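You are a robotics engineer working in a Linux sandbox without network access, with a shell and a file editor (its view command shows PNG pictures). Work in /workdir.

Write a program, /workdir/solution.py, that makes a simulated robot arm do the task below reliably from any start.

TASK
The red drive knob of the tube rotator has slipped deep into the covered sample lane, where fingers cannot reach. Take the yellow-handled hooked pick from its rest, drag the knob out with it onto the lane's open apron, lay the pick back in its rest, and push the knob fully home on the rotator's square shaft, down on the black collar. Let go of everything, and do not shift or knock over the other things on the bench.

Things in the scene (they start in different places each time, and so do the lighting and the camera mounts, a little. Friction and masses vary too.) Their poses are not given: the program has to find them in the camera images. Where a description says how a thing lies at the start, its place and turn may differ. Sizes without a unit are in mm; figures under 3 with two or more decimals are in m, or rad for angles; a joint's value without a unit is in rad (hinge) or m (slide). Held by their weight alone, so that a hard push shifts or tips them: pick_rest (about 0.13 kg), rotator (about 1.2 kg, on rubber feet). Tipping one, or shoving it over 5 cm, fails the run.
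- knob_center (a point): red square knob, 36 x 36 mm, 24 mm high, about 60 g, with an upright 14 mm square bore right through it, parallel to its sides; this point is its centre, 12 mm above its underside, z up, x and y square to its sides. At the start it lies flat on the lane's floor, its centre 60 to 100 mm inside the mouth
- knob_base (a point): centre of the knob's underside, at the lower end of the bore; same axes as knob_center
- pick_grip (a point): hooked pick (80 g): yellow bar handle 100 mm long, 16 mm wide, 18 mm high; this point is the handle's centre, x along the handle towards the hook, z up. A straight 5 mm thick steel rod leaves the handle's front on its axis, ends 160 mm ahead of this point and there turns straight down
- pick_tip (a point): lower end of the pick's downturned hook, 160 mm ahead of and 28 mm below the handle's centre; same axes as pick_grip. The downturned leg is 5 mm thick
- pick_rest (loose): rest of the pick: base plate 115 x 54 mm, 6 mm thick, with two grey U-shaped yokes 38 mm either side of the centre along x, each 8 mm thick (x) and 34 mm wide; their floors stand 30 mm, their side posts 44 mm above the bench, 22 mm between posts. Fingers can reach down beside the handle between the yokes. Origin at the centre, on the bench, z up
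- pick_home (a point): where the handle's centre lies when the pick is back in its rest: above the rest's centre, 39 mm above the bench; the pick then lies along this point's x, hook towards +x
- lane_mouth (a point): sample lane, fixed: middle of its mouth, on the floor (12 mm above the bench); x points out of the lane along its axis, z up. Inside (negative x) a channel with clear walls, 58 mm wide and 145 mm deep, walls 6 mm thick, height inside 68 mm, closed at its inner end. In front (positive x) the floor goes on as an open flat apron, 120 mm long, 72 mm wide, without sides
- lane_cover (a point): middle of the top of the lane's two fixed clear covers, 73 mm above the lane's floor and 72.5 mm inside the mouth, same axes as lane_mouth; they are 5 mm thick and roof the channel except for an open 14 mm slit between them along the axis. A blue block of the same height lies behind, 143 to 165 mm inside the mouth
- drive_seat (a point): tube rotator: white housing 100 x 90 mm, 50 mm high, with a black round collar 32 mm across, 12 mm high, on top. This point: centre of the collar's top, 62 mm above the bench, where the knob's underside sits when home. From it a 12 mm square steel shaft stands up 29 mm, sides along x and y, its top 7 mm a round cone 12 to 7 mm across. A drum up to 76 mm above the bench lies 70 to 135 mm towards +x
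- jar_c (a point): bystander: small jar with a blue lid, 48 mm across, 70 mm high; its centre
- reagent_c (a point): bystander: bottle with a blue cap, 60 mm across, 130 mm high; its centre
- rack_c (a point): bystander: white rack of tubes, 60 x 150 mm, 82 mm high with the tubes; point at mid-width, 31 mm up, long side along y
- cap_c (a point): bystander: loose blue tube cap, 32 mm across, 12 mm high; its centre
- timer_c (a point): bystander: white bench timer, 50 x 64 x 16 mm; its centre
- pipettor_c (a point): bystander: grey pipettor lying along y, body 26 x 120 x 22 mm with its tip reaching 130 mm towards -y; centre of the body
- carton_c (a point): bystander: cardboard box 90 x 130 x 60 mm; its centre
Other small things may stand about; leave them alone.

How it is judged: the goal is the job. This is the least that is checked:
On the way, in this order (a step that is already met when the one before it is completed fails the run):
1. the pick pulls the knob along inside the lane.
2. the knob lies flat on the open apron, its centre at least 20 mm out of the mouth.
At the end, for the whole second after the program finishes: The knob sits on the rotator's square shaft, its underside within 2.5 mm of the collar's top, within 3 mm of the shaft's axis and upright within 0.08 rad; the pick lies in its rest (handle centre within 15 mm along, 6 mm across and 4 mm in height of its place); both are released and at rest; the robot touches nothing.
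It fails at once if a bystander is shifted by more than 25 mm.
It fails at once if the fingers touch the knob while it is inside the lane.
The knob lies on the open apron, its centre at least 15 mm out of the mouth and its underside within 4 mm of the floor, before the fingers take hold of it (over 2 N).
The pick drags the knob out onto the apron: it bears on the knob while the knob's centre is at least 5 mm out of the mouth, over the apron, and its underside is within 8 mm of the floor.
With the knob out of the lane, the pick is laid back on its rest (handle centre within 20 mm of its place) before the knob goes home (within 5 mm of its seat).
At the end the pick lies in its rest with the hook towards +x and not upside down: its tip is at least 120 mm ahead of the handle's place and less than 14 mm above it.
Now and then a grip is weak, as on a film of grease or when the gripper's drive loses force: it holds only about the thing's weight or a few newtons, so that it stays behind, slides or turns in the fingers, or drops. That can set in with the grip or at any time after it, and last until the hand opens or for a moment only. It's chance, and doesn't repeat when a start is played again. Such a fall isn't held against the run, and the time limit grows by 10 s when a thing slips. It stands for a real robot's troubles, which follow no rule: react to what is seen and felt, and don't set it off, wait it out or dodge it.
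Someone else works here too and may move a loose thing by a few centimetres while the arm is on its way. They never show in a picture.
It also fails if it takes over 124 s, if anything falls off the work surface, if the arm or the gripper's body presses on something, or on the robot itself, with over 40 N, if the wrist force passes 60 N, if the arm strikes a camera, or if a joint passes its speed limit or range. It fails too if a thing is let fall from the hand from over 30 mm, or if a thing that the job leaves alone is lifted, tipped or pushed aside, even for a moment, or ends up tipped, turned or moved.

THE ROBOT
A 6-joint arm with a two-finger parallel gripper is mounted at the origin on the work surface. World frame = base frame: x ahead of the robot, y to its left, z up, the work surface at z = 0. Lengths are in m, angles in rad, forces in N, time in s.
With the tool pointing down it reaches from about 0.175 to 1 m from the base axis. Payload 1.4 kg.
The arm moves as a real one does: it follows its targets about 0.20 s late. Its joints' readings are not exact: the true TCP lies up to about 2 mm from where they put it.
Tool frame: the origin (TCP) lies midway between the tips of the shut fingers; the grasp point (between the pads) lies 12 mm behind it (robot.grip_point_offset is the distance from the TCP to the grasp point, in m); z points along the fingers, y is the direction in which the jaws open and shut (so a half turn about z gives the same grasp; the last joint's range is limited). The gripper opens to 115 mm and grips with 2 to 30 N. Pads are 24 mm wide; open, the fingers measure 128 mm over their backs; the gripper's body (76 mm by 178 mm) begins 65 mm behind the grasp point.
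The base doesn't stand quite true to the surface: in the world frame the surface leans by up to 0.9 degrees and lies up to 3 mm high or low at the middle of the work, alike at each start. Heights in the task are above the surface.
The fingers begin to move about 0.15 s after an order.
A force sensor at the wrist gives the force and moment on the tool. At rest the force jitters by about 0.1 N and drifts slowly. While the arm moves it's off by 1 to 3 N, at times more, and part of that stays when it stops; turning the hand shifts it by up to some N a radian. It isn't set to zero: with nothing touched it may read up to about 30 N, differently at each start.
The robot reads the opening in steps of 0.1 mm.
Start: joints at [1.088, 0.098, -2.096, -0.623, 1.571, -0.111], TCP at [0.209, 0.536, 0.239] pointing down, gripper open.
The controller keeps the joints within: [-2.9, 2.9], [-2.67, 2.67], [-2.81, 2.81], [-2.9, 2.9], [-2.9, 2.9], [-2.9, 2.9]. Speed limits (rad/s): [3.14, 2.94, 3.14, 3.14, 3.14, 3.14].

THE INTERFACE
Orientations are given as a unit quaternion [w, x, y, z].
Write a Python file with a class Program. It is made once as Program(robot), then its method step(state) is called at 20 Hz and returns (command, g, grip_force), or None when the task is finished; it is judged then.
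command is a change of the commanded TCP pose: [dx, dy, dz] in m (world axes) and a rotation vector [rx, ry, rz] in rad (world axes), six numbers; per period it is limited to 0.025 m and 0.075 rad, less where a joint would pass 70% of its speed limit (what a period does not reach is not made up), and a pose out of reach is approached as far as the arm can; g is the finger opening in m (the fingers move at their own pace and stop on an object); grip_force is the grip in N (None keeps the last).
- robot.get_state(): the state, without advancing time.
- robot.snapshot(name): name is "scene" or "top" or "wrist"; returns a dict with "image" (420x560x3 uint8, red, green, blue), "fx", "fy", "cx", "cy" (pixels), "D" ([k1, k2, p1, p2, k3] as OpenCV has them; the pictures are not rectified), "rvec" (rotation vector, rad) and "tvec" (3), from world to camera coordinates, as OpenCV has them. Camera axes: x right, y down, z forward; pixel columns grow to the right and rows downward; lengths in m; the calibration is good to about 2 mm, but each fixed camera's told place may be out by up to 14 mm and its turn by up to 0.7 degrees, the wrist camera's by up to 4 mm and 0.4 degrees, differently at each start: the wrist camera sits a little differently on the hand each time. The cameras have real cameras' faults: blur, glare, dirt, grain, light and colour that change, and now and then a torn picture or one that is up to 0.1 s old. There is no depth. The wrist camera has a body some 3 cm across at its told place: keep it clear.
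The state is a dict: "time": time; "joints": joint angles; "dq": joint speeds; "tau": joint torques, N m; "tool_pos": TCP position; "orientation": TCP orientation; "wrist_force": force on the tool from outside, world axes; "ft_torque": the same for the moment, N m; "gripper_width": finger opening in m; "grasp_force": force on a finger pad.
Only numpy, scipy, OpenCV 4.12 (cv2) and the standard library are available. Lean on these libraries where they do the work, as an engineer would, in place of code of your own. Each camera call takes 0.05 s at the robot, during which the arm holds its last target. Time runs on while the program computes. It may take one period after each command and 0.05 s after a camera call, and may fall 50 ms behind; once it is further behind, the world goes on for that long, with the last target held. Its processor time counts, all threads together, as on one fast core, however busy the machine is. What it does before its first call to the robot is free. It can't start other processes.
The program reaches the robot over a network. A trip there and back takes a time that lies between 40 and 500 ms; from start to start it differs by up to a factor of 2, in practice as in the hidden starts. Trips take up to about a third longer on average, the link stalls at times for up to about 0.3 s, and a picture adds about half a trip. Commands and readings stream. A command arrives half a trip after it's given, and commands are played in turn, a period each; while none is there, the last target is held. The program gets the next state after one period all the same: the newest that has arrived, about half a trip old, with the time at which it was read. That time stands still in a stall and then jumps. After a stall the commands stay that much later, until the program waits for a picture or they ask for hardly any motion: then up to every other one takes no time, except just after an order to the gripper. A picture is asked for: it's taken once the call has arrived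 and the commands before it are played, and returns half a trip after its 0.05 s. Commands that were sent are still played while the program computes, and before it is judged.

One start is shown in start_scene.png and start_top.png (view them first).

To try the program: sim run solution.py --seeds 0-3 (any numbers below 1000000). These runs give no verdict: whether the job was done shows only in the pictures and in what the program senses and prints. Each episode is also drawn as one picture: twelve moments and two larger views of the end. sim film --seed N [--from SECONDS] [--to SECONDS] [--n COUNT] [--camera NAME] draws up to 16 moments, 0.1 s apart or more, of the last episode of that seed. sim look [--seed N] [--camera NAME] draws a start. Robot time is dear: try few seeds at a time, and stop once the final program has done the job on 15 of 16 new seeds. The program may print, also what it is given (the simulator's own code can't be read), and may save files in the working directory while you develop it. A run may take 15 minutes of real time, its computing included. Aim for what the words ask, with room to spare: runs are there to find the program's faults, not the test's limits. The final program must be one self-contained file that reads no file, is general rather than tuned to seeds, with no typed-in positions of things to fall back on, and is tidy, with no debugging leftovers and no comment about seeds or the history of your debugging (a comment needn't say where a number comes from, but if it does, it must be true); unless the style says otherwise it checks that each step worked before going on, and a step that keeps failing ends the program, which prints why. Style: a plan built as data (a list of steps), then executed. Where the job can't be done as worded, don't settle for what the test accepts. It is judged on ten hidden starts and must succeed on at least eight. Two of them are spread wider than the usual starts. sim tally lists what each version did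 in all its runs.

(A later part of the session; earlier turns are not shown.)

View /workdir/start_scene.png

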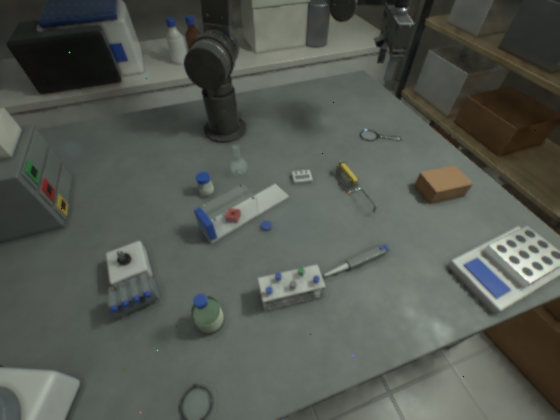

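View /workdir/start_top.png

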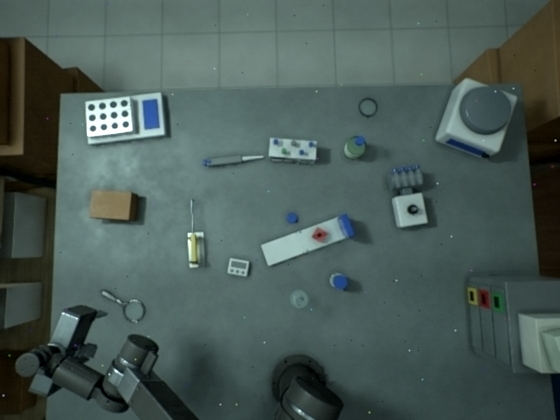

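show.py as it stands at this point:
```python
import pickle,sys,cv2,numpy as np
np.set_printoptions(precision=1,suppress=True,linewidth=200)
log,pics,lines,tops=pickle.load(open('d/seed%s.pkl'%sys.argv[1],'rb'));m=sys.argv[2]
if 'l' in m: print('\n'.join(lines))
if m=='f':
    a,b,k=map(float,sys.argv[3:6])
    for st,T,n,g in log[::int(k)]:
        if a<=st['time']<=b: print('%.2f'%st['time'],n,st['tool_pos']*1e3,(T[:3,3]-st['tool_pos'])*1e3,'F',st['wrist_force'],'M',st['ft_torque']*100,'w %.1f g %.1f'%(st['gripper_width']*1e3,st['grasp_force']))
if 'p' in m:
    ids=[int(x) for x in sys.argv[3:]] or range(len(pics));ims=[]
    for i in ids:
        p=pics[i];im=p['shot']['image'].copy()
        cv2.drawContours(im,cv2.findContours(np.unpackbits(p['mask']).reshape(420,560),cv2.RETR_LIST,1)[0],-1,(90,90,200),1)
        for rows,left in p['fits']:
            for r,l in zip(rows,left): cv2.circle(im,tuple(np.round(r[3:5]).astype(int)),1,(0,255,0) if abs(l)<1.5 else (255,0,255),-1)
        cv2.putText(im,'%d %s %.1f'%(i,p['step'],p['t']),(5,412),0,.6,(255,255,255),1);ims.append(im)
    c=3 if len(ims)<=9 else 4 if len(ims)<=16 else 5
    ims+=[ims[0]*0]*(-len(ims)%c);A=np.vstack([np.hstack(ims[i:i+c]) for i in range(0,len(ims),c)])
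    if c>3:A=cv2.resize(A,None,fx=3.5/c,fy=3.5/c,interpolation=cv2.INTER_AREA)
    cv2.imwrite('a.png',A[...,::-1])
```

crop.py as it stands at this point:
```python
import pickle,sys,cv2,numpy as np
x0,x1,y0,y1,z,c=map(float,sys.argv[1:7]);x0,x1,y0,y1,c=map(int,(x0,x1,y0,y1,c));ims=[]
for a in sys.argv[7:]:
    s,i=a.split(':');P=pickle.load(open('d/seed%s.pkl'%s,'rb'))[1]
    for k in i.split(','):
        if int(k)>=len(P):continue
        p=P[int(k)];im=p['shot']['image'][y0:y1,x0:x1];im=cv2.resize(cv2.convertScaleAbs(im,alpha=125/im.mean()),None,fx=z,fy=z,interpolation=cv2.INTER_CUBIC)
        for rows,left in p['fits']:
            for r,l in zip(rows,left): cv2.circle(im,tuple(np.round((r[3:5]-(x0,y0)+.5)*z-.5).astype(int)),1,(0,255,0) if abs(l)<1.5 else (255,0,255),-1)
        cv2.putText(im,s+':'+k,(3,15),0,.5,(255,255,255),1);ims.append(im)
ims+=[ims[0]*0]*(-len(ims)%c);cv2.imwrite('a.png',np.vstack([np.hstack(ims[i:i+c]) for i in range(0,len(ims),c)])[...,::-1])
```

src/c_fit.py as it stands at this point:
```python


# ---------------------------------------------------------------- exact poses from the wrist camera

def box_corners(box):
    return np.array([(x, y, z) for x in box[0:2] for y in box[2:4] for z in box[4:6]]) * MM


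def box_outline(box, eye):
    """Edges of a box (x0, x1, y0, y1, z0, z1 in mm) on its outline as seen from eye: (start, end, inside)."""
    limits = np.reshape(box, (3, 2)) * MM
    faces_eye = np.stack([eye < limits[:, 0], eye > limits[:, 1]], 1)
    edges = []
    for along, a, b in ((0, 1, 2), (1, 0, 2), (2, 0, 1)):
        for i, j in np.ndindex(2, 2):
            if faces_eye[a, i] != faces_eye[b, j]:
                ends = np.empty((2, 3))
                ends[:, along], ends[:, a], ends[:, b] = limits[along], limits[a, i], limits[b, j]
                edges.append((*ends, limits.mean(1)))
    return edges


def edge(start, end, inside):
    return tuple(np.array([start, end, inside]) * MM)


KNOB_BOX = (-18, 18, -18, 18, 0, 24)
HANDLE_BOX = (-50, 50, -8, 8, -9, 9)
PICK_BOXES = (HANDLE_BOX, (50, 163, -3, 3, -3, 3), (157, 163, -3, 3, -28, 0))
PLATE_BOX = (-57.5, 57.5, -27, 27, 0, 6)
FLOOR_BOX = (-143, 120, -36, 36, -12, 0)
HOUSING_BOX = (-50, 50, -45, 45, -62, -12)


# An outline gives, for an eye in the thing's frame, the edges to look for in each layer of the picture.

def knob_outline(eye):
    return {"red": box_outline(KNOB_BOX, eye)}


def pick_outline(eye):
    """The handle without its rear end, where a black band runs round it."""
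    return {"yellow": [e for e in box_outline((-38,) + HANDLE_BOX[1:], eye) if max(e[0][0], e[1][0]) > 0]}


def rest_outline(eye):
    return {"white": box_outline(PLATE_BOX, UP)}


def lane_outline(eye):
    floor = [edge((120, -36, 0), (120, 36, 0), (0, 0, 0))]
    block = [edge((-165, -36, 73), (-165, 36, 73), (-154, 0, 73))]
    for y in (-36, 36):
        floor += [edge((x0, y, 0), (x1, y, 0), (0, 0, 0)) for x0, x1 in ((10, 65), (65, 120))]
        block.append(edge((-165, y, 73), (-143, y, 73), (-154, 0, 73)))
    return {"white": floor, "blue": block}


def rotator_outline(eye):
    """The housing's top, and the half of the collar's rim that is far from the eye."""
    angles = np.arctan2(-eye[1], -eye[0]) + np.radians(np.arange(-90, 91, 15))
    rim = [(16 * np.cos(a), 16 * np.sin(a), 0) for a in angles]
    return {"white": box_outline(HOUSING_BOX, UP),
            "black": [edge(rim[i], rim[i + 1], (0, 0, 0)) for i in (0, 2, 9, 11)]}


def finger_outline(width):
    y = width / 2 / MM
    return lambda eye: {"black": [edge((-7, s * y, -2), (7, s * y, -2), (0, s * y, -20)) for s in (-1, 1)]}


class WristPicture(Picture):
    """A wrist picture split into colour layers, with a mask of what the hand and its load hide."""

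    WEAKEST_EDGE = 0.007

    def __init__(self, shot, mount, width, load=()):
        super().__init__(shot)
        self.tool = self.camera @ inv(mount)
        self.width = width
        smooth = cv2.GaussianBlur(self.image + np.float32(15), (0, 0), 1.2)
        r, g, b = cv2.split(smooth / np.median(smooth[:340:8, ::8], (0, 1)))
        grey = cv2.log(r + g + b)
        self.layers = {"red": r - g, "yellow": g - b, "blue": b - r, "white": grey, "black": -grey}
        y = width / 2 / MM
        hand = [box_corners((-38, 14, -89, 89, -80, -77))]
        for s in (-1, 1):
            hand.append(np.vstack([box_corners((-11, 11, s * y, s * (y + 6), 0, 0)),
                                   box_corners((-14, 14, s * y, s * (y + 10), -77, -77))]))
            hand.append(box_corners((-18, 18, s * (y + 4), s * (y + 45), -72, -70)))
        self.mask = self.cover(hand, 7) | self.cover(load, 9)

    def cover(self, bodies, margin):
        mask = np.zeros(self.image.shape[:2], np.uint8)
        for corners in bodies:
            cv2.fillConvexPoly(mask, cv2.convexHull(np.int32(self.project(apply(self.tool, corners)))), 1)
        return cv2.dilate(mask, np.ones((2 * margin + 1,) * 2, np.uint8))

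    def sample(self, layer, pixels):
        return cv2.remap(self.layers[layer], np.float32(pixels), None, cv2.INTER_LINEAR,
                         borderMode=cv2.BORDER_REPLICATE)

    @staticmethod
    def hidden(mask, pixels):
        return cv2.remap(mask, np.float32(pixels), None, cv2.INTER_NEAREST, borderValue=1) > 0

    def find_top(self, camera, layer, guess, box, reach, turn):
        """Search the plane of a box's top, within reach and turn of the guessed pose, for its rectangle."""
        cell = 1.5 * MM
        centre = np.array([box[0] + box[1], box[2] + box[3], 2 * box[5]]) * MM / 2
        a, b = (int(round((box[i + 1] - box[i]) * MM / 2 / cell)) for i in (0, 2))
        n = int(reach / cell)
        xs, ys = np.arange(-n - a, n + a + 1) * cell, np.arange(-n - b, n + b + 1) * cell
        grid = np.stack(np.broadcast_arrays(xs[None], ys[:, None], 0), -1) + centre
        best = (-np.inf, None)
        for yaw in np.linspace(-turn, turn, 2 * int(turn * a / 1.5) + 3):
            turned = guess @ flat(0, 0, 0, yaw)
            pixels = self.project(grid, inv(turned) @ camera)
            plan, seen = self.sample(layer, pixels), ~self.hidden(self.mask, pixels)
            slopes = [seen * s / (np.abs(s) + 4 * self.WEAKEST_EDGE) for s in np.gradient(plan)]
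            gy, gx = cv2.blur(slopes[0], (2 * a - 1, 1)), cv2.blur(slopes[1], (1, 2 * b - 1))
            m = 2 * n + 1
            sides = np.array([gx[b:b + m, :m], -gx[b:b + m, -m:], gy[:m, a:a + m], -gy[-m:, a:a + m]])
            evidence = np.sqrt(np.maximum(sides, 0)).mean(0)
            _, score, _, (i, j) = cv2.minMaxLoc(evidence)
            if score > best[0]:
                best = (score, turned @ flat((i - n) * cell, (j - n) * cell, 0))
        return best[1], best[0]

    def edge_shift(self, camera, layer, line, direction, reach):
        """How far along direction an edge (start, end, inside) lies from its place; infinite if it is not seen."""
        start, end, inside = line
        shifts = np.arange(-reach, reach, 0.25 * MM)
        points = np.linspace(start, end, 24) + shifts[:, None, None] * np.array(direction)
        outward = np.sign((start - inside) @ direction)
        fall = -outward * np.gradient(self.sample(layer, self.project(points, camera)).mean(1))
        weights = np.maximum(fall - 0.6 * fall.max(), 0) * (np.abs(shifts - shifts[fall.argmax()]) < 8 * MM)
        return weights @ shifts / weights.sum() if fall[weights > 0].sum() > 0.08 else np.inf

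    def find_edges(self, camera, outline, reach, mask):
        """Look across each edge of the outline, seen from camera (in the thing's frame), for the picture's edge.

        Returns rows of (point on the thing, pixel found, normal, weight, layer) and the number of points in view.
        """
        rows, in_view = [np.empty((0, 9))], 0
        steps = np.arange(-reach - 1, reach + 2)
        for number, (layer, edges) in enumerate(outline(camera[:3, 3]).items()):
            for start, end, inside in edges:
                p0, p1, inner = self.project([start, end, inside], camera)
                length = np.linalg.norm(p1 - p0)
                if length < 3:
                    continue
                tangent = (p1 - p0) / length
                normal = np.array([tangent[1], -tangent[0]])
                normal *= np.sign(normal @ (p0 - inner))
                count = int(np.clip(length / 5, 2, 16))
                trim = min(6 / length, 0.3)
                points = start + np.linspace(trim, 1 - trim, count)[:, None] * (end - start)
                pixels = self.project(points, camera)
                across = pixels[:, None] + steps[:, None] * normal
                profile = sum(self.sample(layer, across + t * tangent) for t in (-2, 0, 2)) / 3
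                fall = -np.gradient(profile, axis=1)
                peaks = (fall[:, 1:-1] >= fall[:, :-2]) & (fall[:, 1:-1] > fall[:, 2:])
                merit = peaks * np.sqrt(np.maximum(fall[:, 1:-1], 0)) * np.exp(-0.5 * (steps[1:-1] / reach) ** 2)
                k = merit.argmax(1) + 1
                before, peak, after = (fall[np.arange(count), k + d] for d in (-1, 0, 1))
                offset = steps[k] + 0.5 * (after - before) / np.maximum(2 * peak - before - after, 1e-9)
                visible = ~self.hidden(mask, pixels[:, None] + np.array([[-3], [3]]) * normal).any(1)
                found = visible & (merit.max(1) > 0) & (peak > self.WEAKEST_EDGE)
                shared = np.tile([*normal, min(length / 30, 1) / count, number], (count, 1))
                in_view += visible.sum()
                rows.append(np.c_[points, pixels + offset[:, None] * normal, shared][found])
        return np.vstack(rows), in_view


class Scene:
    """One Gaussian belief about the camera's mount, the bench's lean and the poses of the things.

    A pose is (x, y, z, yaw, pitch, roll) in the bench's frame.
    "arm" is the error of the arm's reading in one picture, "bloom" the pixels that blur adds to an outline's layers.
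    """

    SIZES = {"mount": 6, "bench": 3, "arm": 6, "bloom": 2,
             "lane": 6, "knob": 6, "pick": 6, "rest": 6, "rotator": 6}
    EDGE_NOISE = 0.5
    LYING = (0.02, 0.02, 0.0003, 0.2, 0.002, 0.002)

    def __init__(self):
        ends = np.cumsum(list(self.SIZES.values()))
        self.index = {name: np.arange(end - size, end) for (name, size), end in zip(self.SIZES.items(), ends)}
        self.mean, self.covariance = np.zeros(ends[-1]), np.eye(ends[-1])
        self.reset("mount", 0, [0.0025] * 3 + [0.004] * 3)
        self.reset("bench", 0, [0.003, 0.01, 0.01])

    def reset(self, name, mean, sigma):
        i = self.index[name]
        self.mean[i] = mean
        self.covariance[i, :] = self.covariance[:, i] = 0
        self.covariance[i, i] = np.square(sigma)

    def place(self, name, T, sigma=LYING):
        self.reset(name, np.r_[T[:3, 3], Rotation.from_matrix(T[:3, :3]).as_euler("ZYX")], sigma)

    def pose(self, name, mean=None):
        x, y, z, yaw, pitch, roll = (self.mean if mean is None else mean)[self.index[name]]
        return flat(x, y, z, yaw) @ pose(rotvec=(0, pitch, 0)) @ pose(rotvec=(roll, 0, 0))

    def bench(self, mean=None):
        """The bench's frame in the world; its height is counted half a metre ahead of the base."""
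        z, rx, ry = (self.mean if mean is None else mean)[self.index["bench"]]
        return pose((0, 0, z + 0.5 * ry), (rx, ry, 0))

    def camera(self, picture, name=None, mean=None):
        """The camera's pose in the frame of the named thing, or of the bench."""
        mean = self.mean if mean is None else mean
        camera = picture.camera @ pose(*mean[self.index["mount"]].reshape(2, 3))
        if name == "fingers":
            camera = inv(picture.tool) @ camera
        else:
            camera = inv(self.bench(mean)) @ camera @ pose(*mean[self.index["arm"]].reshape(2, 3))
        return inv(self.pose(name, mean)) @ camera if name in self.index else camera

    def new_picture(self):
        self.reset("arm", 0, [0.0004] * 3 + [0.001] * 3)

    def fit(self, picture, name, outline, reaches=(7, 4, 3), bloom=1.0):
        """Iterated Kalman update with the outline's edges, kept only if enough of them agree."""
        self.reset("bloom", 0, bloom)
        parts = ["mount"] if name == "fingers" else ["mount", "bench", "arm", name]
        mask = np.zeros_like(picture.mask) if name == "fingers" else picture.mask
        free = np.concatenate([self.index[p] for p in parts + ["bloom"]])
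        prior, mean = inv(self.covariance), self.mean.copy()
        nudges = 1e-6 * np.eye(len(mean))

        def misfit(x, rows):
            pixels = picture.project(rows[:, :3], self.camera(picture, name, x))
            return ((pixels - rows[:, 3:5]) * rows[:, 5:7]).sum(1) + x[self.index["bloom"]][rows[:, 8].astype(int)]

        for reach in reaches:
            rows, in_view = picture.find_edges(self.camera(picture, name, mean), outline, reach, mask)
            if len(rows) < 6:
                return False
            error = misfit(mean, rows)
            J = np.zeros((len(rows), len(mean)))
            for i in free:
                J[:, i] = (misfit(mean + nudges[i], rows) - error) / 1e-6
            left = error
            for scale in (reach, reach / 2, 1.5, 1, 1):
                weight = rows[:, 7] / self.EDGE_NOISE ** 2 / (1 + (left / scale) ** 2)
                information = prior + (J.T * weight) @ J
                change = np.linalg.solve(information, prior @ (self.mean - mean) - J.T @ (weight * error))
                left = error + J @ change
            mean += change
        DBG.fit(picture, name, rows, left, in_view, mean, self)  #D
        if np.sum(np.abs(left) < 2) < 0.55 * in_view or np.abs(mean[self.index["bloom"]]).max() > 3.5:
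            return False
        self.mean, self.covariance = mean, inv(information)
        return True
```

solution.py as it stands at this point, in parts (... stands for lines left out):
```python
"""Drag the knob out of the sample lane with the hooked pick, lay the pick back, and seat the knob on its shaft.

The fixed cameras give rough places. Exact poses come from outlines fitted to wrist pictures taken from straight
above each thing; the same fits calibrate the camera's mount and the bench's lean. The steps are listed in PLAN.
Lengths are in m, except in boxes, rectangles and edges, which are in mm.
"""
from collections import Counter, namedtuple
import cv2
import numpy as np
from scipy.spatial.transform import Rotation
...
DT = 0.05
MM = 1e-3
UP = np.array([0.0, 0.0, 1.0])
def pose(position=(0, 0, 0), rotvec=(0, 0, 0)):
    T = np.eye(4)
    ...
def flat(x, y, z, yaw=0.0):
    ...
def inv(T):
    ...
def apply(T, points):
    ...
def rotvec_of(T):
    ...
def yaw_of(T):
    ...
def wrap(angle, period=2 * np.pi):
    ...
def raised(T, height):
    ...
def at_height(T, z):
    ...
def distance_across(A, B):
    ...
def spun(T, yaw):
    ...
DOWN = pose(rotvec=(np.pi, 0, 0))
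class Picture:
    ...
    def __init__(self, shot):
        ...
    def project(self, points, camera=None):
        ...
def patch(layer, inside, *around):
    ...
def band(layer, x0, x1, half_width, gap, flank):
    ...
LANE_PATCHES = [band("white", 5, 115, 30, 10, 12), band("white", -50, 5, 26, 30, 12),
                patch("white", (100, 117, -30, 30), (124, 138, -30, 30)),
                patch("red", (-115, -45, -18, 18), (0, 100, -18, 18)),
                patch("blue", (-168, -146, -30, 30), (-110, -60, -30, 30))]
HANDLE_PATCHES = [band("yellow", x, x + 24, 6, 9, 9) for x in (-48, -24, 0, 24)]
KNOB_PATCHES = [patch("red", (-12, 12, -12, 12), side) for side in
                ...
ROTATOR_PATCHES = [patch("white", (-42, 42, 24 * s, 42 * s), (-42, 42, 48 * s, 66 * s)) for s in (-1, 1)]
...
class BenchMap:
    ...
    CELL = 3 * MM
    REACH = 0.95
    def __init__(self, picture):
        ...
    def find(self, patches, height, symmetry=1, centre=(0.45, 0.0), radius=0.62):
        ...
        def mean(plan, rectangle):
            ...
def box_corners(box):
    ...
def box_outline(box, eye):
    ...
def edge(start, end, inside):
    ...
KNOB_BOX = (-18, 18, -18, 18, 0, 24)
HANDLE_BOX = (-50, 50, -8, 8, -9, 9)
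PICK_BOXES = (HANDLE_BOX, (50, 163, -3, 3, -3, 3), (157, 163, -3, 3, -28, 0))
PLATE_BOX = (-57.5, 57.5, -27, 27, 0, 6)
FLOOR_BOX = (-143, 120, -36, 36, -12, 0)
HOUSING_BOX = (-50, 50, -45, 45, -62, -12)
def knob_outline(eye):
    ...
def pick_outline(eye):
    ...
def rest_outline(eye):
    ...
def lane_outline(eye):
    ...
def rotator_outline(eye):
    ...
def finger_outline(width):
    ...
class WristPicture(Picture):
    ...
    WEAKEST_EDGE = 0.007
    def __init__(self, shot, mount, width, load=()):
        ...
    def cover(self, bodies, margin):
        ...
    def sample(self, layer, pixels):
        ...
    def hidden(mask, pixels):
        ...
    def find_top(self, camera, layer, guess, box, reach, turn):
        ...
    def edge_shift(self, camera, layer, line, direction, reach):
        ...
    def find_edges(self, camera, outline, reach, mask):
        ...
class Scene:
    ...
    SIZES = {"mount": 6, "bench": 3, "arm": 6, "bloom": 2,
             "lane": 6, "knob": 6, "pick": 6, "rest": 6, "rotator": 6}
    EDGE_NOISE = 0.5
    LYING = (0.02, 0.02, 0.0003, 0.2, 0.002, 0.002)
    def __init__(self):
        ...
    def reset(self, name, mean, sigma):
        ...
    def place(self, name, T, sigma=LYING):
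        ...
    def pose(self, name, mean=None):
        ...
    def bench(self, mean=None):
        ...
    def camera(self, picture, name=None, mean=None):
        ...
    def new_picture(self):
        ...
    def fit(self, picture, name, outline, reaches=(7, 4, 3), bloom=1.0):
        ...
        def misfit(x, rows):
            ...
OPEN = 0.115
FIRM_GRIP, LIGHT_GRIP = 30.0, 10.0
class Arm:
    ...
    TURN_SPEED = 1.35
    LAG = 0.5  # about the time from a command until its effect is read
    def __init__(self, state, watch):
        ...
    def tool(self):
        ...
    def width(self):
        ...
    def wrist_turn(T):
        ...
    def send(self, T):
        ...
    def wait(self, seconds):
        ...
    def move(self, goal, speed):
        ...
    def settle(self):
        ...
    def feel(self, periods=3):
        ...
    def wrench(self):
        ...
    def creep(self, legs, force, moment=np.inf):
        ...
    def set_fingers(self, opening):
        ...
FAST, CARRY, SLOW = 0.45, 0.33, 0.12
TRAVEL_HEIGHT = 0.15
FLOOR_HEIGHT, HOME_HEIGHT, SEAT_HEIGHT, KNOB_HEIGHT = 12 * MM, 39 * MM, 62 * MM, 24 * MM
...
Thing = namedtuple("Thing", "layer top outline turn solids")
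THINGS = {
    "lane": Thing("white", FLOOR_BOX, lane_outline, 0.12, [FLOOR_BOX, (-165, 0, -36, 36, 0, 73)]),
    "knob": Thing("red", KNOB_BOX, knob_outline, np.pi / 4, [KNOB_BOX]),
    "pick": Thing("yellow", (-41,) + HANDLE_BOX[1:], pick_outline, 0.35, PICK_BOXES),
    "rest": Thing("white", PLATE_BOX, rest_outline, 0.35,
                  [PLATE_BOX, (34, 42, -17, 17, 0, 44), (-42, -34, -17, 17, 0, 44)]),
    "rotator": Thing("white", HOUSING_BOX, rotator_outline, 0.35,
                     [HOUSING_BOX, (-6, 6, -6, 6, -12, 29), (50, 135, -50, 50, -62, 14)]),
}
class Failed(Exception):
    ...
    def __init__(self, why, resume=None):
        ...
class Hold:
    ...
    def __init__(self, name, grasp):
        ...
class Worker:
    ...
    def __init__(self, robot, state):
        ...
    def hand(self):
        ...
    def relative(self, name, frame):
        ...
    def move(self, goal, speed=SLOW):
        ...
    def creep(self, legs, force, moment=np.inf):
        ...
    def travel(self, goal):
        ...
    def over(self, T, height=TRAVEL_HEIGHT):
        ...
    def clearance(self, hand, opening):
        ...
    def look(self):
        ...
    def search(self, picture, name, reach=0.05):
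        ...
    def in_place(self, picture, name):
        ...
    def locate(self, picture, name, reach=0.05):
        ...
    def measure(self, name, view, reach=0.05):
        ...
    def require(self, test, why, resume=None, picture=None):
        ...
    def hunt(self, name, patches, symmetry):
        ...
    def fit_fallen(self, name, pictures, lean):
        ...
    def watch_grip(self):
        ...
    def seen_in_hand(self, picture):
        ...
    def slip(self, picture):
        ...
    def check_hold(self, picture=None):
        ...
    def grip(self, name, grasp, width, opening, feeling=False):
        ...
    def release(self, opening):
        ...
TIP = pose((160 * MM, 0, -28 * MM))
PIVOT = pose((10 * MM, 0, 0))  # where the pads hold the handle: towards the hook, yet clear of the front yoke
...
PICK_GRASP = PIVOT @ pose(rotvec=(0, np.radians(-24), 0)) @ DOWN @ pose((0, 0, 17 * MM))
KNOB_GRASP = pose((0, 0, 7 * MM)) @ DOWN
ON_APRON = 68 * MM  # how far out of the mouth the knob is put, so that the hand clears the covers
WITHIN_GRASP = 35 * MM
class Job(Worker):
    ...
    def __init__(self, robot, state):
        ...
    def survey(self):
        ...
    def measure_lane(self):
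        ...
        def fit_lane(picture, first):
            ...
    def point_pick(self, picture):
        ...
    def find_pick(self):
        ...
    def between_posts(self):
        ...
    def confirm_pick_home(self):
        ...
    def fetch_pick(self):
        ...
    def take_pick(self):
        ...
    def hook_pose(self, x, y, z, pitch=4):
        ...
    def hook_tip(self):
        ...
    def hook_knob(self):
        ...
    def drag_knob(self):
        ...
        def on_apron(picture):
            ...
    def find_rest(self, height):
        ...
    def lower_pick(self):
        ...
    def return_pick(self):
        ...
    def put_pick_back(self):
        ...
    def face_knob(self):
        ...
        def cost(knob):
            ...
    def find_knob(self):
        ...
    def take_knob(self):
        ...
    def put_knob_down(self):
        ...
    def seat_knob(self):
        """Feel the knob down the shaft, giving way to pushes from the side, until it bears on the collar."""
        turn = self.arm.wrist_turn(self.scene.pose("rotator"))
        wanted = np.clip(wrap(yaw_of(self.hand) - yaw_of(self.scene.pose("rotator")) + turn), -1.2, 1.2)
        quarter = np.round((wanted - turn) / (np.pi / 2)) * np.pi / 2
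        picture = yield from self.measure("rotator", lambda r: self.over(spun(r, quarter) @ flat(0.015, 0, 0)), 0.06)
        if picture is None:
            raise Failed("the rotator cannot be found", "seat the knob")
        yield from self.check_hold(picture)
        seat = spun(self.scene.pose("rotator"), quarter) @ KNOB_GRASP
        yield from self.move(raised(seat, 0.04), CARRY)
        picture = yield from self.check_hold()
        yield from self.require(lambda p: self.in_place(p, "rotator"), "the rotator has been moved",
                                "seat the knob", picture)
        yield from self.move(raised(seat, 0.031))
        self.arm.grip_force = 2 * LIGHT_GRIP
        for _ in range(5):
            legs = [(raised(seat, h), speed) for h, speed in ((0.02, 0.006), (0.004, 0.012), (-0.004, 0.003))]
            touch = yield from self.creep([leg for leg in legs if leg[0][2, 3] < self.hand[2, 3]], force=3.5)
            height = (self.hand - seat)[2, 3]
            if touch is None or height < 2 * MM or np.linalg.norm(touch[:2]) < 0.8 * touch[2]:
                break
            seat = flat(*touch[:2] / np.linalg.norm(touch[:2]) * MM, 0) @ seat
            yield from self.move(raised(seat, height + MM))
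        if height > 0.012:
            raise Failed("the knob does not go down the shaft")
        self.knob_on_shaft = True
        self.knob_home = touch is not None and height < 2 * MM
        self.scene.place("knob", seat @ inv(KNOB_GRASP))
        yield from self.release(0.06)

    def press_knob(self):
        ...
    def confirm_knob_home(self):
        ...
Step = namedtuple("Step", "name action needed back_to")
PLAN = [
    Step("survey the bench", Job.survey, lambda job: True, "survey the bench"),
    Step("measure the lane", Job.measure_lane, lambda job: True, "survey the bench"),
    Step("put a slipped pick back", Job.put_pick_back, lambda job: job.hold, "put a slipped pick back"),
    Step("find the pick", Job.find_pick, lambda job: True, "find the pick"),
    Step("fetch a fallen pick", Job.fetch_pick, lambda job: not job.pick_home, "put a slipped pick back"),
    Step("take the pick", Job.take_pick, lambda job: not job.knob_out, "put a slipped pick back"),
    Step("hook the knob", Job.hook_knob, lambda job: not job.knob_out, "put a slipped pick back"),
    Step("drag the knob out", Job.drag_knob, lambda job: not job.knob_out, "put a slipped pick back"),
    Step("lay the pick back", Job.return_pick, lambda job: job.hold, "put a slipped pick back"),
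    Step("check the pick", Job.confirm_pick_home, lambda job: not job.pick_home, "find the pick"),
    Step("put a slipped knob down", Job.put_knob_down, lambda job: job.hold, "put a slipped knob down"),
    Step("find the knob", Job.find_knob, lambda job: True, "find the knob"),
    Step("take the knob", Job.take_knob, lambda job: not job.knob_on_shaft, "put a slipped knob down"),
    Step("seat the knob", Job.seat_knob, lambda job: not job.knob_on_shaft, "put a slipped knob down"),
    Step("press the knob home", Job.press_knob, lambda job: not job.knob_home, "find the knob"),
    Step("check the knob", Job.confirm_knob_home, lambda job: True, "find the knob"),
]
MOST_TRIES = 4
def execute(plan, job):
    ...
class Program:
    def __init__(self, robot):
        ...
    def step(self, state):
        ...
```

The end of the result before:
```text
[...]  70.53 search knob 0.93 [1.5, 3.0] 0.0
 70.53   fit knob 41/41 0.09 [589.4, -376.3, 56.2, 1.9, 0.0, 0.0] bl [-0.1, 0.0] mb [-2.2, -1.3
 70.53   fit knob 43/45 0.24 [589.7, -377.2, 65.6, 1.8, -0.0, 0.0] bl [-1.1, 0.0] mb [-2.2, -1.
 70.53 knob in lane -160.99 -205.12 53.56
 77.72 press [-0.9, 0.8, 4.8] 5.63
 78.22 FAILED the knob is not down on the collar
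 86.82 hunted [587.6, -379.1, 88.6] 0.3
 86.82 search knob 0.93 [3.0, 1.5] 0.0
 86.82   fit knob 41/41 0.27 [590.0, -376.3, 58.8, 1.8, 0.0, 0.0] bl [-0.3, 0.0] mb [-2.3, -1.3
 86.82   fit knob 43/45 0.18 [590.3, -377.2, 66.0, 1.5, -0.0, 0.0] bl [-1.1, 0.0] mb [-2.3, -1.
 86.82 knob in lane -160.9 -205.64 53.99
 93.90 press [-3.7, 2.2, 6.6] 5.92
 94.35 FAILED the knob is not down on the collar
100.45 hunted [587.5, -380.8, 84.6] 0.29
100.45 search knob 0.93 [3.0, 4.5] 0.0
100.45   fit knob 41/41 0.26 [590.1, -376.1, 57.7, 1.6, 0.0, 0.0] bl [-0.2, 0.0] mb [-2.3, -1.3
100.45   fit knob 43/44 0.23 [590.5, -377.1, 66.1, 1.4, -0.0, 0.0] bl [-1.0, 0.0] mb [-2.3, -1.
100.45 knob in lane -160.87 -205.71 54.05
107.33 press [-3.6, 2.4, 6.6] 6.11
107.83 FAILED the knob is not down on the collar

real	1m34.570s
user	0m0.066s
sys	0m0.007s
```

```bash
cd /workdir; cat > seatf.py <<'E'
import pickle,sys,numpy as np
for f in sys.argv[1:]:
    log=pickle.load(open(f,'rb'))[0];L=[l for l in log if l[2].startswith('seat') and l[0]['tool_pos'][2]<.082 and l[0]['grasp_force']>1 and np.hypot(*(l[0]['tool_pos']-l[1][:3,3])[:2])<.004 and l[0]['tool_pos'][2]>.055 and l[1][2,3]<.09]
    if not L: continue
    z=L[0][0]['wrist_force'];print(f,' '.join('%.1f:%.1f'%(l[0]['tool_pos'][2]*1e3,(l[0]['wrist_force']-z)[2]) for l in L[:75:2]))
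E
python3 seatf.py old/seed{5,7,8,9,10,12}.pkl d/seed{8,9,10,11}.pkl; python3 show.py 8 f 62.8 64.6 2;  python3 show.py 10 l | head -20; python3 crop.py 0 560 0 400 1.1 3 10:0,1 8:17,18,19 9:17
```

View /workdir/a.png

```text
old/seed5.pkl 81.2:0.0 79.9:-0.3 78.8:-0.1 77.6:0.3 76.9:-0.1 75.8:-0.0 74.2:-0.1 72.9:-0.4 72.2:0.0 70.7:0.4 69.3:0.3 68.3:-0.2 67.3:-0.0 66.9:-0.3 66.8:0.1 66.8:0.1 66.8:0.1 66.6:0.2 66.4:0.1 66.2:0.2 65.9:0.3 65.7:0.1 65.4:0.1 65.2:0.3 64.9:0.5 64.7:0.6 64.4:0.5 64.2:0.5 64.0:3.0 64.0:4.0 63.9:5.8 64.0:6.9 63.9:7.6 63.9:7.8 63.9:7.5 63.9:7.6 63.9:7.5 63.9:4.1
old/seed7.pkl 81.8:0.0 80.8:0.1 79.7:0.1 78.6:0.1 77.5:-0.1 76.3:-0.1 75.0:0.8 73.9:-0.3 72.7:-0.0 71.6:0.4 70.7:-0.3 69.1:-0.1 68.2:-0.2 67.9:-0.1 67.9:-0.3 68.0:-0.3 68.0:-0.3 67.7:-0.0 67.4:-0.3 67.3:-0.3 67.2:-0.4 67.1:-0.1 66.8:-0.3 66.3:0.5 66.3:1.8 66.1:2.1 65.8:2.9 65.6:2.8 65.3:2.8 65.0:3.0 64.7:2.8 64.5:2.8 64.4:2.6 64.5:2.5 64.5:2.6 64.4:2.7 64.5:2.5
old/seed8.pkl 81.9:0.0 81.7:-0.2 81.7:-0.1 81.6:-0.1 81.0:0.2 80.2:-0.0 78.6:0.2 77.6:0.2 76.7:0.0 75.3:0.2 74.5:0.3 74.5:0.3 71.8:-0.3 70.7:-0.3 70.4:-0.4 69.9:-0.2 68.8:-0.5 67.9:-0.5 66.5:0.0 65.7:-0.4 65.7:-0.4 65.8:-0.6 65.7:-0.4 65.4:-0.1 65.2:-0.4 64.9:-0.5 64.8:-0.6 64.5:-0.5 64.2:-0.3 63.9:-0.8 63.8:-0.5 63.5:1.4 63.5:2.6 63.5:5.0 63.5:7.1 63.5:8.5 63.5:9.9 63.5:9.3
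old/seed9.pkl 81.8:0.0 80.4:-0.4 79.4:-0.2 78.8:-0.3 77.0:0.2 76.2:-0.2 75.0:-0.1 74.2:-0.4 72.7:-0.3 71.4:-0.5 70.6:-0.1 69.2:-0.6 68.7:-0.2 68.6:-0.4 68.7:-0.2 68.7:-0.1 68.6:-0.2 68.4:-0.2 68.1:0.1 67.8:0.1 67.5:-0.2 67.5:-0.2 67.5:-0.2 66.8:0.1 66.7:0.1 66.6:-0.0 66.3:-0.0 66.2:3.0 66.2:4.8 66.2:7.1 66.2:7.9 66.2:8.0 66.2:7.4 66.2:7.2 66.2:7.3 66.2:7.2 66.2:7.2
old/seed10.pkl 81.8:0.0 81.1:-0.1 80.8:-0.2 80.8:0.1 80.8:0.0 80.8:-0.0 80.4:0.0 79.9:0.3 78.4:-0.1 77.2:0.2 76.5:0.2 74.9:0.6 73.7:0.0 72.4:0.2 71.2:0.3 70.1:0.5 68.9:0.3 67.7:0.0 66.7:0.1 65.6:0.5 64.8:0.2 64.8:0.1 64.8:0.2 64.9:0.2 64.9:0.2 64.7:0.1 64.4:-0.3 64.2:3.6 64.2:7.2 64.1:10.2 64.1:13.5 64.1:15.9 64.0:19.4 64.0:20.0 64.0:20.0 64.0:20.4 64.0:20.7 64.0:20.7
old/seed12.pkl 81.5:0.0 80.4:-0.1 79.5:-0.0 78.7:-0.2 77.3:0.4 76.0:-0.1 74.9:0.3 74.0:0.5 73.2:0.2 71.7:0.3 71.1:0.5 69.2:-0.2 68.3:0.1 68.2:0.1 68.2:0.0 68.2:0.0 68.2:0.5 68.0:0.5 67.8:0.2 67.5:0.4 67.2:0.2 66.9:-0.0 66.7:1.3 66.6:2.4 66.6:3.9 66.6:6.0 66.6:7.3 66.6:8.3 66.6:8.6 66.6:8.6 66.6:8.7 66.6:8.6 66.6:8.7 66.6:8.7
d/seed8.pkl 80.7:0.0 79.4:0.5 78.5:-0.2 77.9:0.1 77.0:-0.3 76.1:-0.0 74.8:0.1 73.3:-0.1 72.5:-0.4 71.0:-0.3 69.7:0.1 68.5:0.5 67.5:0.4 66.3:-0.1 65.4:3.8 65.4:5.4 65.3:7.1 65.3:8.4 65.3:10.1 65.3:13.2 65.3:13.6
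d/seed9.pkl 81.6:0.0 81.0:-0.4 79.2:-0.6 77.9:-0.8 76.7:-0.4 75.5:-0.8 74.4:-0.5 73.4:-0.8 72.0:-0.7 71.0:-0.7 69.7:-0.5 68.5:-0.4 67.7:2.4 67.1:2.3 66.7:2.4 66.0:2.8 65.7:2.5 65.4:2.3 65.1:2.4 64.8:2.5 64.4:2.1 64.1:2.4 63.8:2.5 63.5:2.4 63.1:2.2 62.8:2.4 62.4:2.8 62.1:2.5 61.9:2.4 61.6:2.8 61.3:3.1 61.0:2.6 60.9:2.5 60.9:2.5 60.1:2.7 60.0:2.9 60.0:2.6
d/seed10.pkl 81.8:0.0 81.7:-0.2 80.6:-0.1 80.1:-0.0 79.6:-0.2 79.0:-0.4 78.5:-0.0 78.1:0.1 77.3:-0.1 75.2:-0.4 74.0:-0.3 72.8:-0.0 71.6:0.5 70.4:0.3 69.7:0.3 68.6:0.4 67.2:0.2 66.8:0.2 65.6:0.4 64.6:11.2 64.5:22.3 64.4:33.5 64.4:36.2 64.3:38.0 64.3:36.2 64.4:17.3
d/seed11.pkl 81.3:0.0 80.1:0.2 79.0:0.5 78.1:0.1 76.6:0.5 75.5:0.9 74.4:0.3 73.1:0.2 72.1:-0.3 71.2:-0.0 69.6:0.2 68.6:-0.5 68.2:0.5 68.2:3.5 68.1:5.8 68.1:8.1 68.1:8.9 68.1:10.6 68.1:10.5
62.85 press the knob home [ 409.5 -416.8   87.8] [ 0.4  0.6 -1.5] F [1.  2.6 4.7] M [ 4.2 -4.5 -0.3] w 21.1 g 0.0
62.89 press the knob home [ 409.5 -416.7   87.6] [ 0.4  0.6 -1.7] F [1.  2.6 4.8] M [ 4.  -3.6  0.2] w 21.1 g 0.0
62.98 press the knob home [ 409.5 -416.7   87.2] [ 0.4  0.6 -1.8] F [0.9 2.6 5.2] M [ 3.5 -2.4  0.8] w 21.1 g 0.0
63.15 press the knob home [ 409.5 -416.7   86.6] [ 0.3  0.5 -1.5] F [0.9 2.7 5.4] M [ 4.5 -4.2  1.4] w 21.1 g 0.0
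63.25 press the knob home [ 409.5 -416.7   86.2] [ 0.3  0.5 -1.5] F [0.9 2.8 5.2] M [ 4.8 -4.7  1.1] w 21.1 g 0.0
63.34 press the knob home [ 409.5 -416.7   85.8] [ 0.3  0.5 -1.5] F [1.  2.6 5.3] M [ 5.4 -4.4  0.2] w 21.1 g 0.0
63.42 press the knob home [ 409.5 -416.6   85.5] [ 0.3  0.5 -1.6] F [0.9 2.6 5.4] M [ 5.2 -4.1  1.5] w 21.1 g 0.0
63.55 press the knob home [ 409.7 -416.8   85.3] [ 0.2  0.7 -1.8] F [-0.2  4.5  9.6] M [39.1 21.7  1.5] w 21.1 g 2.1
63.64 press the knob home [ 409.7 -416.9   85.2] [-0.   0.   0.3] F [-1.9  6.7 13.1] M [80.8 52.8  1.8] w 21.1 g 3.9
63.73 press the knob home [ 409.9 -416.9   85.2] [-0.2  0.1  4.2] F [-3.1  8.3 16. ] M [112.5  69.    3.1] w 21.1 g 5.3
63.82 press the knob home [ 410.1 -417.    85.2] [-0.4  0.2 14. ] F [-4.  10.2 18.8] M [143.4  88.9   3.6] w 21.1 g 6.8
63.96 press the knob home [ 410.3 -417.    85.1] [-0.7  0.4 25.2] F [-5.7 12.6 23.5] M [195.2 122.6   5.5] w 21.1 g 9.1
64.03 press the knob home [ 410.4 -417.2   85.1] [-0.8  0.6 32.5] F [-5.5 11.9 23.7] M [180.  119.4   4.5] w 21.1 g 9.2
64.16 find the knob [ 410.4 -417.1   85.1] [-0.7  0.5 34.7] F [-2.6  8.4 18.4] M [111.9  59.    3.9] w 21.1 g 6.5
64.24 find the knob [ 409.7 -416.2   85.5] [-0.1 -0.4 42.4] F [0.9 2.4 5.1] M [ 4.9 -4.8  1. ] w 21.1 g 0.0
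64.36 find the knob [ 408.8 -415.2   91.2] [ 0.7 -1.6 46.8] F [1.4 2.4 4.7] M [ 5.3 -3.3  1.4] w 21.1 g 0.0
64.44 find the knob [ 409.2 -415.9  100.4] [ 0.3 -0.9 42.2] F [1.4 3.4 4.4] M [ 3.6 -4.1  0.8] w 21.1 g 0.0
64.56 find the knob [ 410.1 -417.5  113.2] [-0.7  0.6 35. ] F [1.1 2.3 5.6] M [ 4.5 -3.7  1. ] w 21.1 g 0.0
  0.00 STEP survey the bench
  0.00 survey lane [558.3, -2.3] 0.36
  0.00 survey pick [463.3, 322.3] 0.27
  0.00 survey rotator [370.3, -274.6] 0.57
  2.67 STEP measure the lane
  5.26 PIC 0
  5.26   fit fingers 6/10 0.16  bl [-0.1, 0.0] mb [-1.4, -1.1, 3.8, 0.8, -0.2, 0.1, 0.0, 0.0, 0.0]
  5.26 search lane 0.85 [-1.5, 1.5] -1.72
  5.26   fit lane 70/70 0.09 [557.1, -4.1, 12.0, 82.5, -0.0, -0.0] bl [0.8, 0.0] mb [-1.4, -1.2, 4.0, 0.6, -0.3, 0.1, 1.1, 1.4, -1.0]
  8.12 PIC 1
  8.12   fit fingers 6/10 0.1  bl [-0.0, 0.0] mb [-1.5, -1.2, 4.1, 0.6, -0.3, 0.1, 1.1, 1.4, -1.0]
  8.12   fit lane 81/99 0.27 [558.0, -5.1, 12.0, 82.4, -0.0, -0.0] bl [0.1, -2.0] mb [-2.2, -0.2, 3.9, -0.8, 5.2, 1.6, -0.2, 14.8, -7.9]
  8.12 search knob 0.88 [4.2, -2.1] -45.0
  8.12   fit knob 38/38 0.18 [551.0, -80.3, 11.9, 40.2, -0.0, 0.0] bl [-1.3, 0.0] mb [-2.2, -0.3, 3.8, -0.8, 5.4, 1.7, -0.5, 15.5, -7.9]
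  8.12 STEP find the pick
 10.41 PIC 2
 10.41 search pick 0.87 [1.3, 4.6] 2.51
 10.41   fit pick 32/36 0.36 [462.2, 326.3, 39.0, -9.3, -0.0, -0.0] bl [-0.5, 0.0] mb [-2.2, -0.3, 3.8, -0.8, 5.5, 1.7, -0.6, 14.9, -8.0]
 10.41 band 0.36000001430511475 0.0
 10.41 STEP take the pick
```

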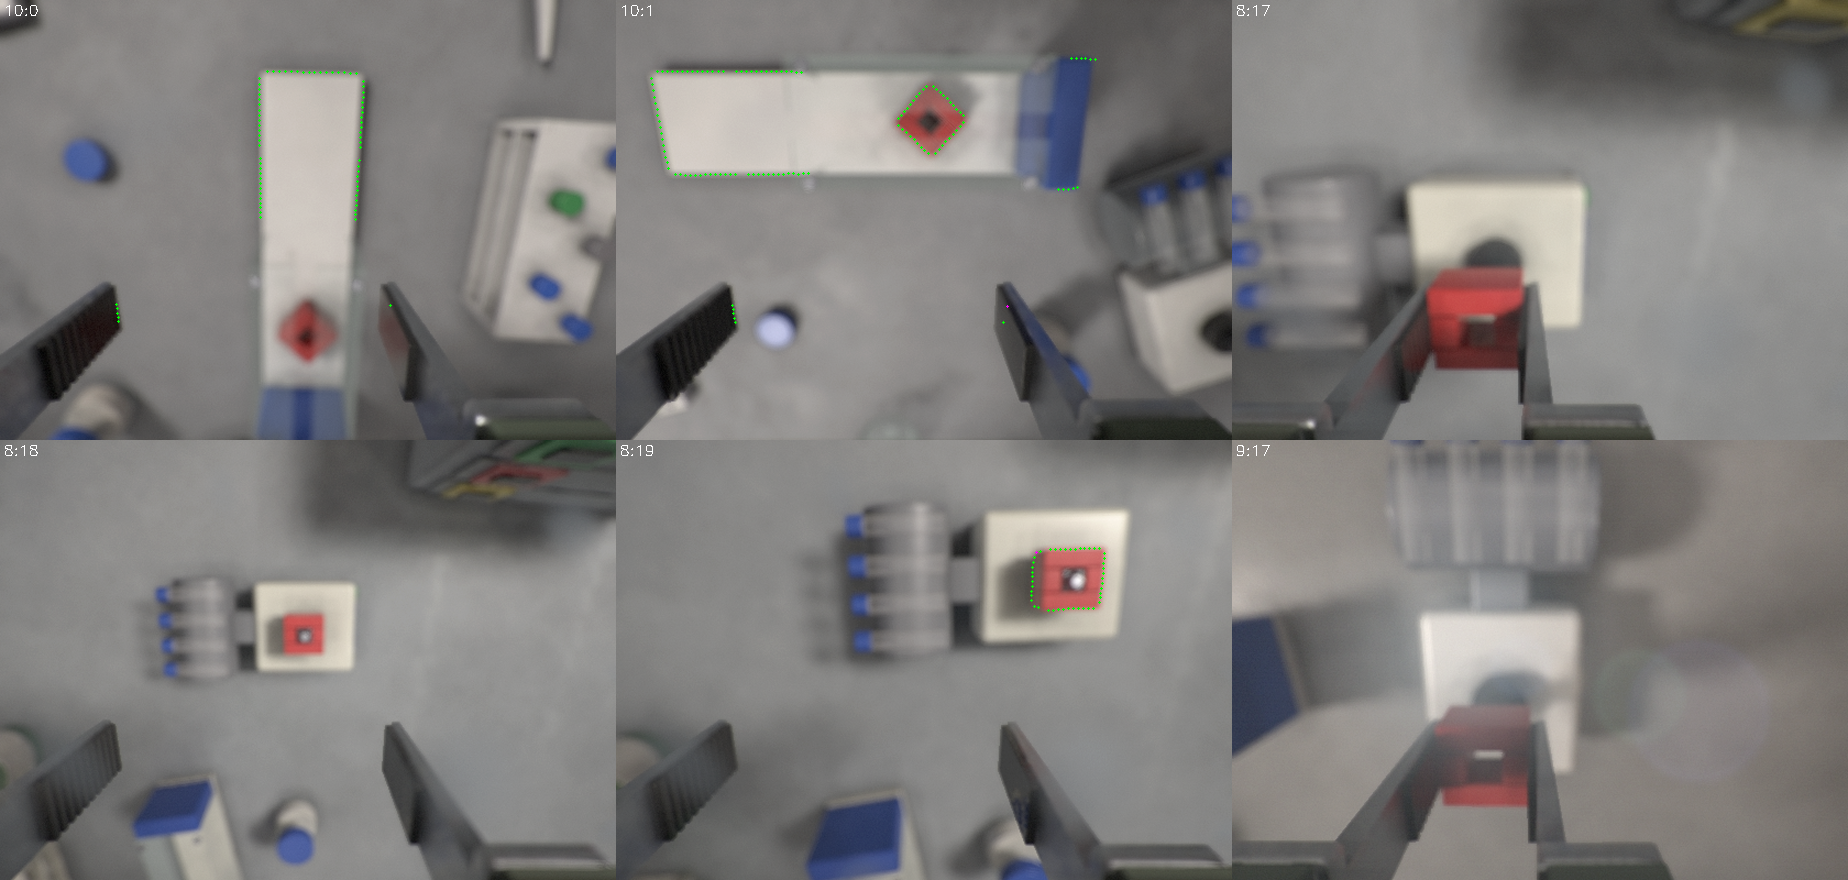

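```bash
cd /workdir; mkdir -p old2; cp d/seed{8,9,10,11}.pkl old2/; python3 - <<'E'
s=open('src/c_fit.py').read()
s=s.replace('''return lambda eye: {"black": [''','''return lambda eye: {"pads": [''').replace('"black": -grey}','"black": -grey, "pads": -grey}')
s=s.replace('''                k = merit.argmax(1) + 1
''','''                if layer == "pads":  # a pad has darker edges within its outline: take the outermost
                    merit = peaks * (fall[:, 1:-1] > 3 * self.WEAKEST_EDGE) * (steps[1:-1] + reach + 1)
                k = merit.argmax(1) + 1
''')
s=s.replace("reaches=(7, 4, 3), bloom=1.0)","reaches=(7, 4, 3), bloom=1.0, share=0.55)").replace("0.55 * in_view","share * in_view")
open('src/c_fit.py','w').write(s)
E
cat > v7.py <<'E'
exec(''.join(l for n in('a_base','b_top','c_fit','z_dbg') for l in open('src/%s.py'%n)))
import glob
np.set_printoptions(precision=1,suppress=True,linewidth=200)
A=[];b=[]
FS=[f for f in sorted(glob.glob('old*/seed*.pkl')) if f!='old/seed11.pkl']
for f in FS:
    log=pickle.load(open(f,'rb'))[0]
    g=[l[0]['tool_pos'] for l in log if 'knob' in l[2] and l[2].startswith('take') and l[0]['grasp_force']>20][:1]
    L=[l[0] for l in log if l[2].startswith('seat') and .055<l[0]['tool_pos'][2]<.082 and l[0]['gripper_width']>.03 and l[1][2,3]<.09]
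    c=[s['tool_pos'] for s in L if (s['wrist_force']-L[0]['wrist_force'])[2]>2][:1]
    if g and c and f!='old2/seed10.pkl': d=c[0]-g[0];A.append([0,d[0],d[1]]);b.append(d[2]-.05)
    L=[l[0] for l in log if l[2].startswith('press') and l[0]['grasp_force']>1][:1]
    if L: p=L[0]['tool_pos'];A.append([1,p[0]-.5,p[1]]);b.append(p[2]-.086)
A=np.array(A);b=np.array(b);pl=np.linalg.lstsq(A,b,rcond=None)[0];print('plane z,dx,dy',pl*1e3,(A@pl-b)*1e3)
for f in FS:
    pics=pickle.load(open(f,'rb'))[1];sc=Scene();o=''
    P=[WristPicture(d['shot'],d['mount'],d['width']) for d in pics]
    P[1].layers['pads']=np.median([p.layers['pads'] for p in P[:3]],0)
    ok=sc.fit(P[1],'fingers',finger_outline(P[1].width),(12,4,3),.3,.9);print(f,ok,DBG.lines[-1].split()[3],sc.mean[:3]*1e3,end=' ')
    def prev(i,n):
        s2=Scene();s2.mean=pics[i+1]['mean'];return s2.pose(n)
    def hz(sc,n):
        p=(sc.bench()@at_height(sc.pose(n),0))[:3,3];return (p[2]-pl@[1,p[0]-.5,p[1]])*1e3
    sc.place('lane',prev(0,'lane'))
    for i in(0,1): sc.new_picture();sc.fit(P[i],'lane',lane_outline,(10,5,3))
    print(sc.mean[:9]*1e3,'lane dz %.1f'%hz(sc,'lane'),end='')
    # bloom that each outline needs when the bench is the touched plane
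    sc.reset('bench',[pl[0],pl[2],-pl[1]],1e-5);m,C=sc.mean.copy(),sc.covariance.copy()
    first=lambda *k:next(i for i,d in enumerate(pics) if d['step'] in k)
    for n,i in(('lane',1),('pick',2),('rest',2),('knob',1),('knob',first('take_knob','find the knob')),('rotator',first('seat_knob','seat the knob'))):
        sc.mean,sc.covariance=m.copy(),C.copy();sc.new_picture();sc.place(n,prev(i,n));sc.fit(P[i],n,globals()[n+'_outline'],bloom=5);l=DBG.lines[-1];print('',n,l[l.index('bl')+3:l.index('mb')-1].replace(', 0.0]',']'),end='')
    print()
E
python3 v7.py
```

```text
plane z,dx,dy [1.8 8.2 4. ] [-0.2 -0.1 -0.1  0.1  0.1  0.  -0.1 -0.1 -0.3 -0.1  0.1  0.2  0.3]
old/seed10.pkl True 10/10 [ 1.3  0.2 -0.7] [ 1.2 -0.5 -1.1 -0.4  1.3  0.2 -1.1  3.5 -6.2] lane dz -3.1 lane [1.1, -2.0] pick [-0.3] rest [-0.2] knob [-1.2] knob [-1.8] rotator [-2.1, -3.0]
old/seed12.pkl True 10/10 [-0.9 -0.8  2.8] [-1.1  1.7  3.7 -1.8  1.2 -0.   0.3  9.2 -4.2] lane dz -1.6 lane [0.3, -2.1] pick [-0.7] rest [0.6] knob [-0.5] knob [-1.4] rotator [-1.9, -2.6]
old/seed4.pkl True 10/10 [-1.   0.8 -2.9] [-1.2  2.1 -2.5 -1.3  0.6  0.4  0.5  5.6 -1.2] lane dz -1.7 lane [0.8, -1.8] pick [-0.7] rest [0.5] knob [-1.2] knob [-1.1] rotator [-2.2, -1.3]
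old/seed5.pkl True 10/10 [-2.   0.2 -0.7] [-2.1  3.7  0.6 -3.1 -0.8 -0.5  0.2  6.9 -2.6] lane dz -2.4 lane [0.4, -2.3] pick [-1.4] rest [-0.1] knob [-0.9] knob [-1.3] rotator [-2.3, -1.3]
old/seed6.pkl True 10/10 [-2.2 -0.7  2.6] [-2.2 -0.   3.  -0.9 -0.5  0.1  0.7  9.5 -4.3] lane dz -1.6 lane [0.8, -2.1] pick [-0.9] rest [-0.3] knob [-0.6] knob [-1.4] rotator [-2.2, -1.4]
old/seed7.pkl True 10/10 [-0.2 -0.4  1.2] [-0.2 -0.3  1.3 -0.2 -0.2 -0.  -0.5  3.6 -3.1] lane dz -2.1 lane [1.1, -1.6] pick [-0.5] rest [-0.6] knob [-0.6] knob [-0.8] rotator [-2.1, 0.2]
old/seed8.pkl True 10/10 [-0.1 -0.4  1.5] [ 0.1 -0.3  1.7 -0.4 -0.7 -0.3 -1.2  6.2 -3.7] lane dz -3.2 lane [0.7, -2.2] pick [-0.5] rest [1.4] knob [-1.0] knob [-1.4] rotator [-2.4, -1.3]
old/seed9.pkl True 10/10 [-2.7 -0.3  1. ] [-2.6  1.4  1.8 -2.1 -2.  -0.6  0.2  5.8 -4.7] lane dz -1.7 lane [-0.3, -1.6] pick [-0.7] rest [-0.7] knob [-0.8] knob [-1.4] rotator [-2.2, -0.4]
old2/seed10.pkl True 10/10 [ 1.3  0.2 -0.8] [ 1.1 -0.6 -1.2 -0.5  2.   0.5 -0.8  5.6 -7.3] lane dz -2.7 lane [0.8, -2.0] pick [-0.3] rest [-0.3] knob [-1.2] knob [-1.3] rotator [-1.9, -2.8]
old2/seed11.pkl True 10/10 [-2.5  0.2 -0.5] [-2.2 -1.2 -0.9  0.7 -2.8 -0.2 -0.5  6.6 -5.1] lane dz -2.6 lane [0.3, -2.0] pick [-0.8] rest [-0.7] knob [-1.0] knob [-1.0] rotator [-2.4, -2.4]
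old2/seed8.pkl True 10/10 [-0.  -0.4  1.6] [ 0.2 -0.3  1.7 -0.4 -1.1 -0.4 -1.3  6.1 -3.9] lane dz -3.2 lane [0.7, -2.2] pick [-0.5] rest [1.5] knob [-0.9] knob [-1.3] rotator [-2.3, -1.4]
old2/seed9.pkl True 10/10 [-2.7 -0.3  1.1] [-2.6  1.3  1.8 -2.1 -2.2 -0.6  0.3  5.5 -5.6] lane dz -1.6 lane [-0.4, -1.6] pick [-0.8] rest [-0.4] knob [-0.9] knob [-1.0] rotator [-1.9, -1.3]
```

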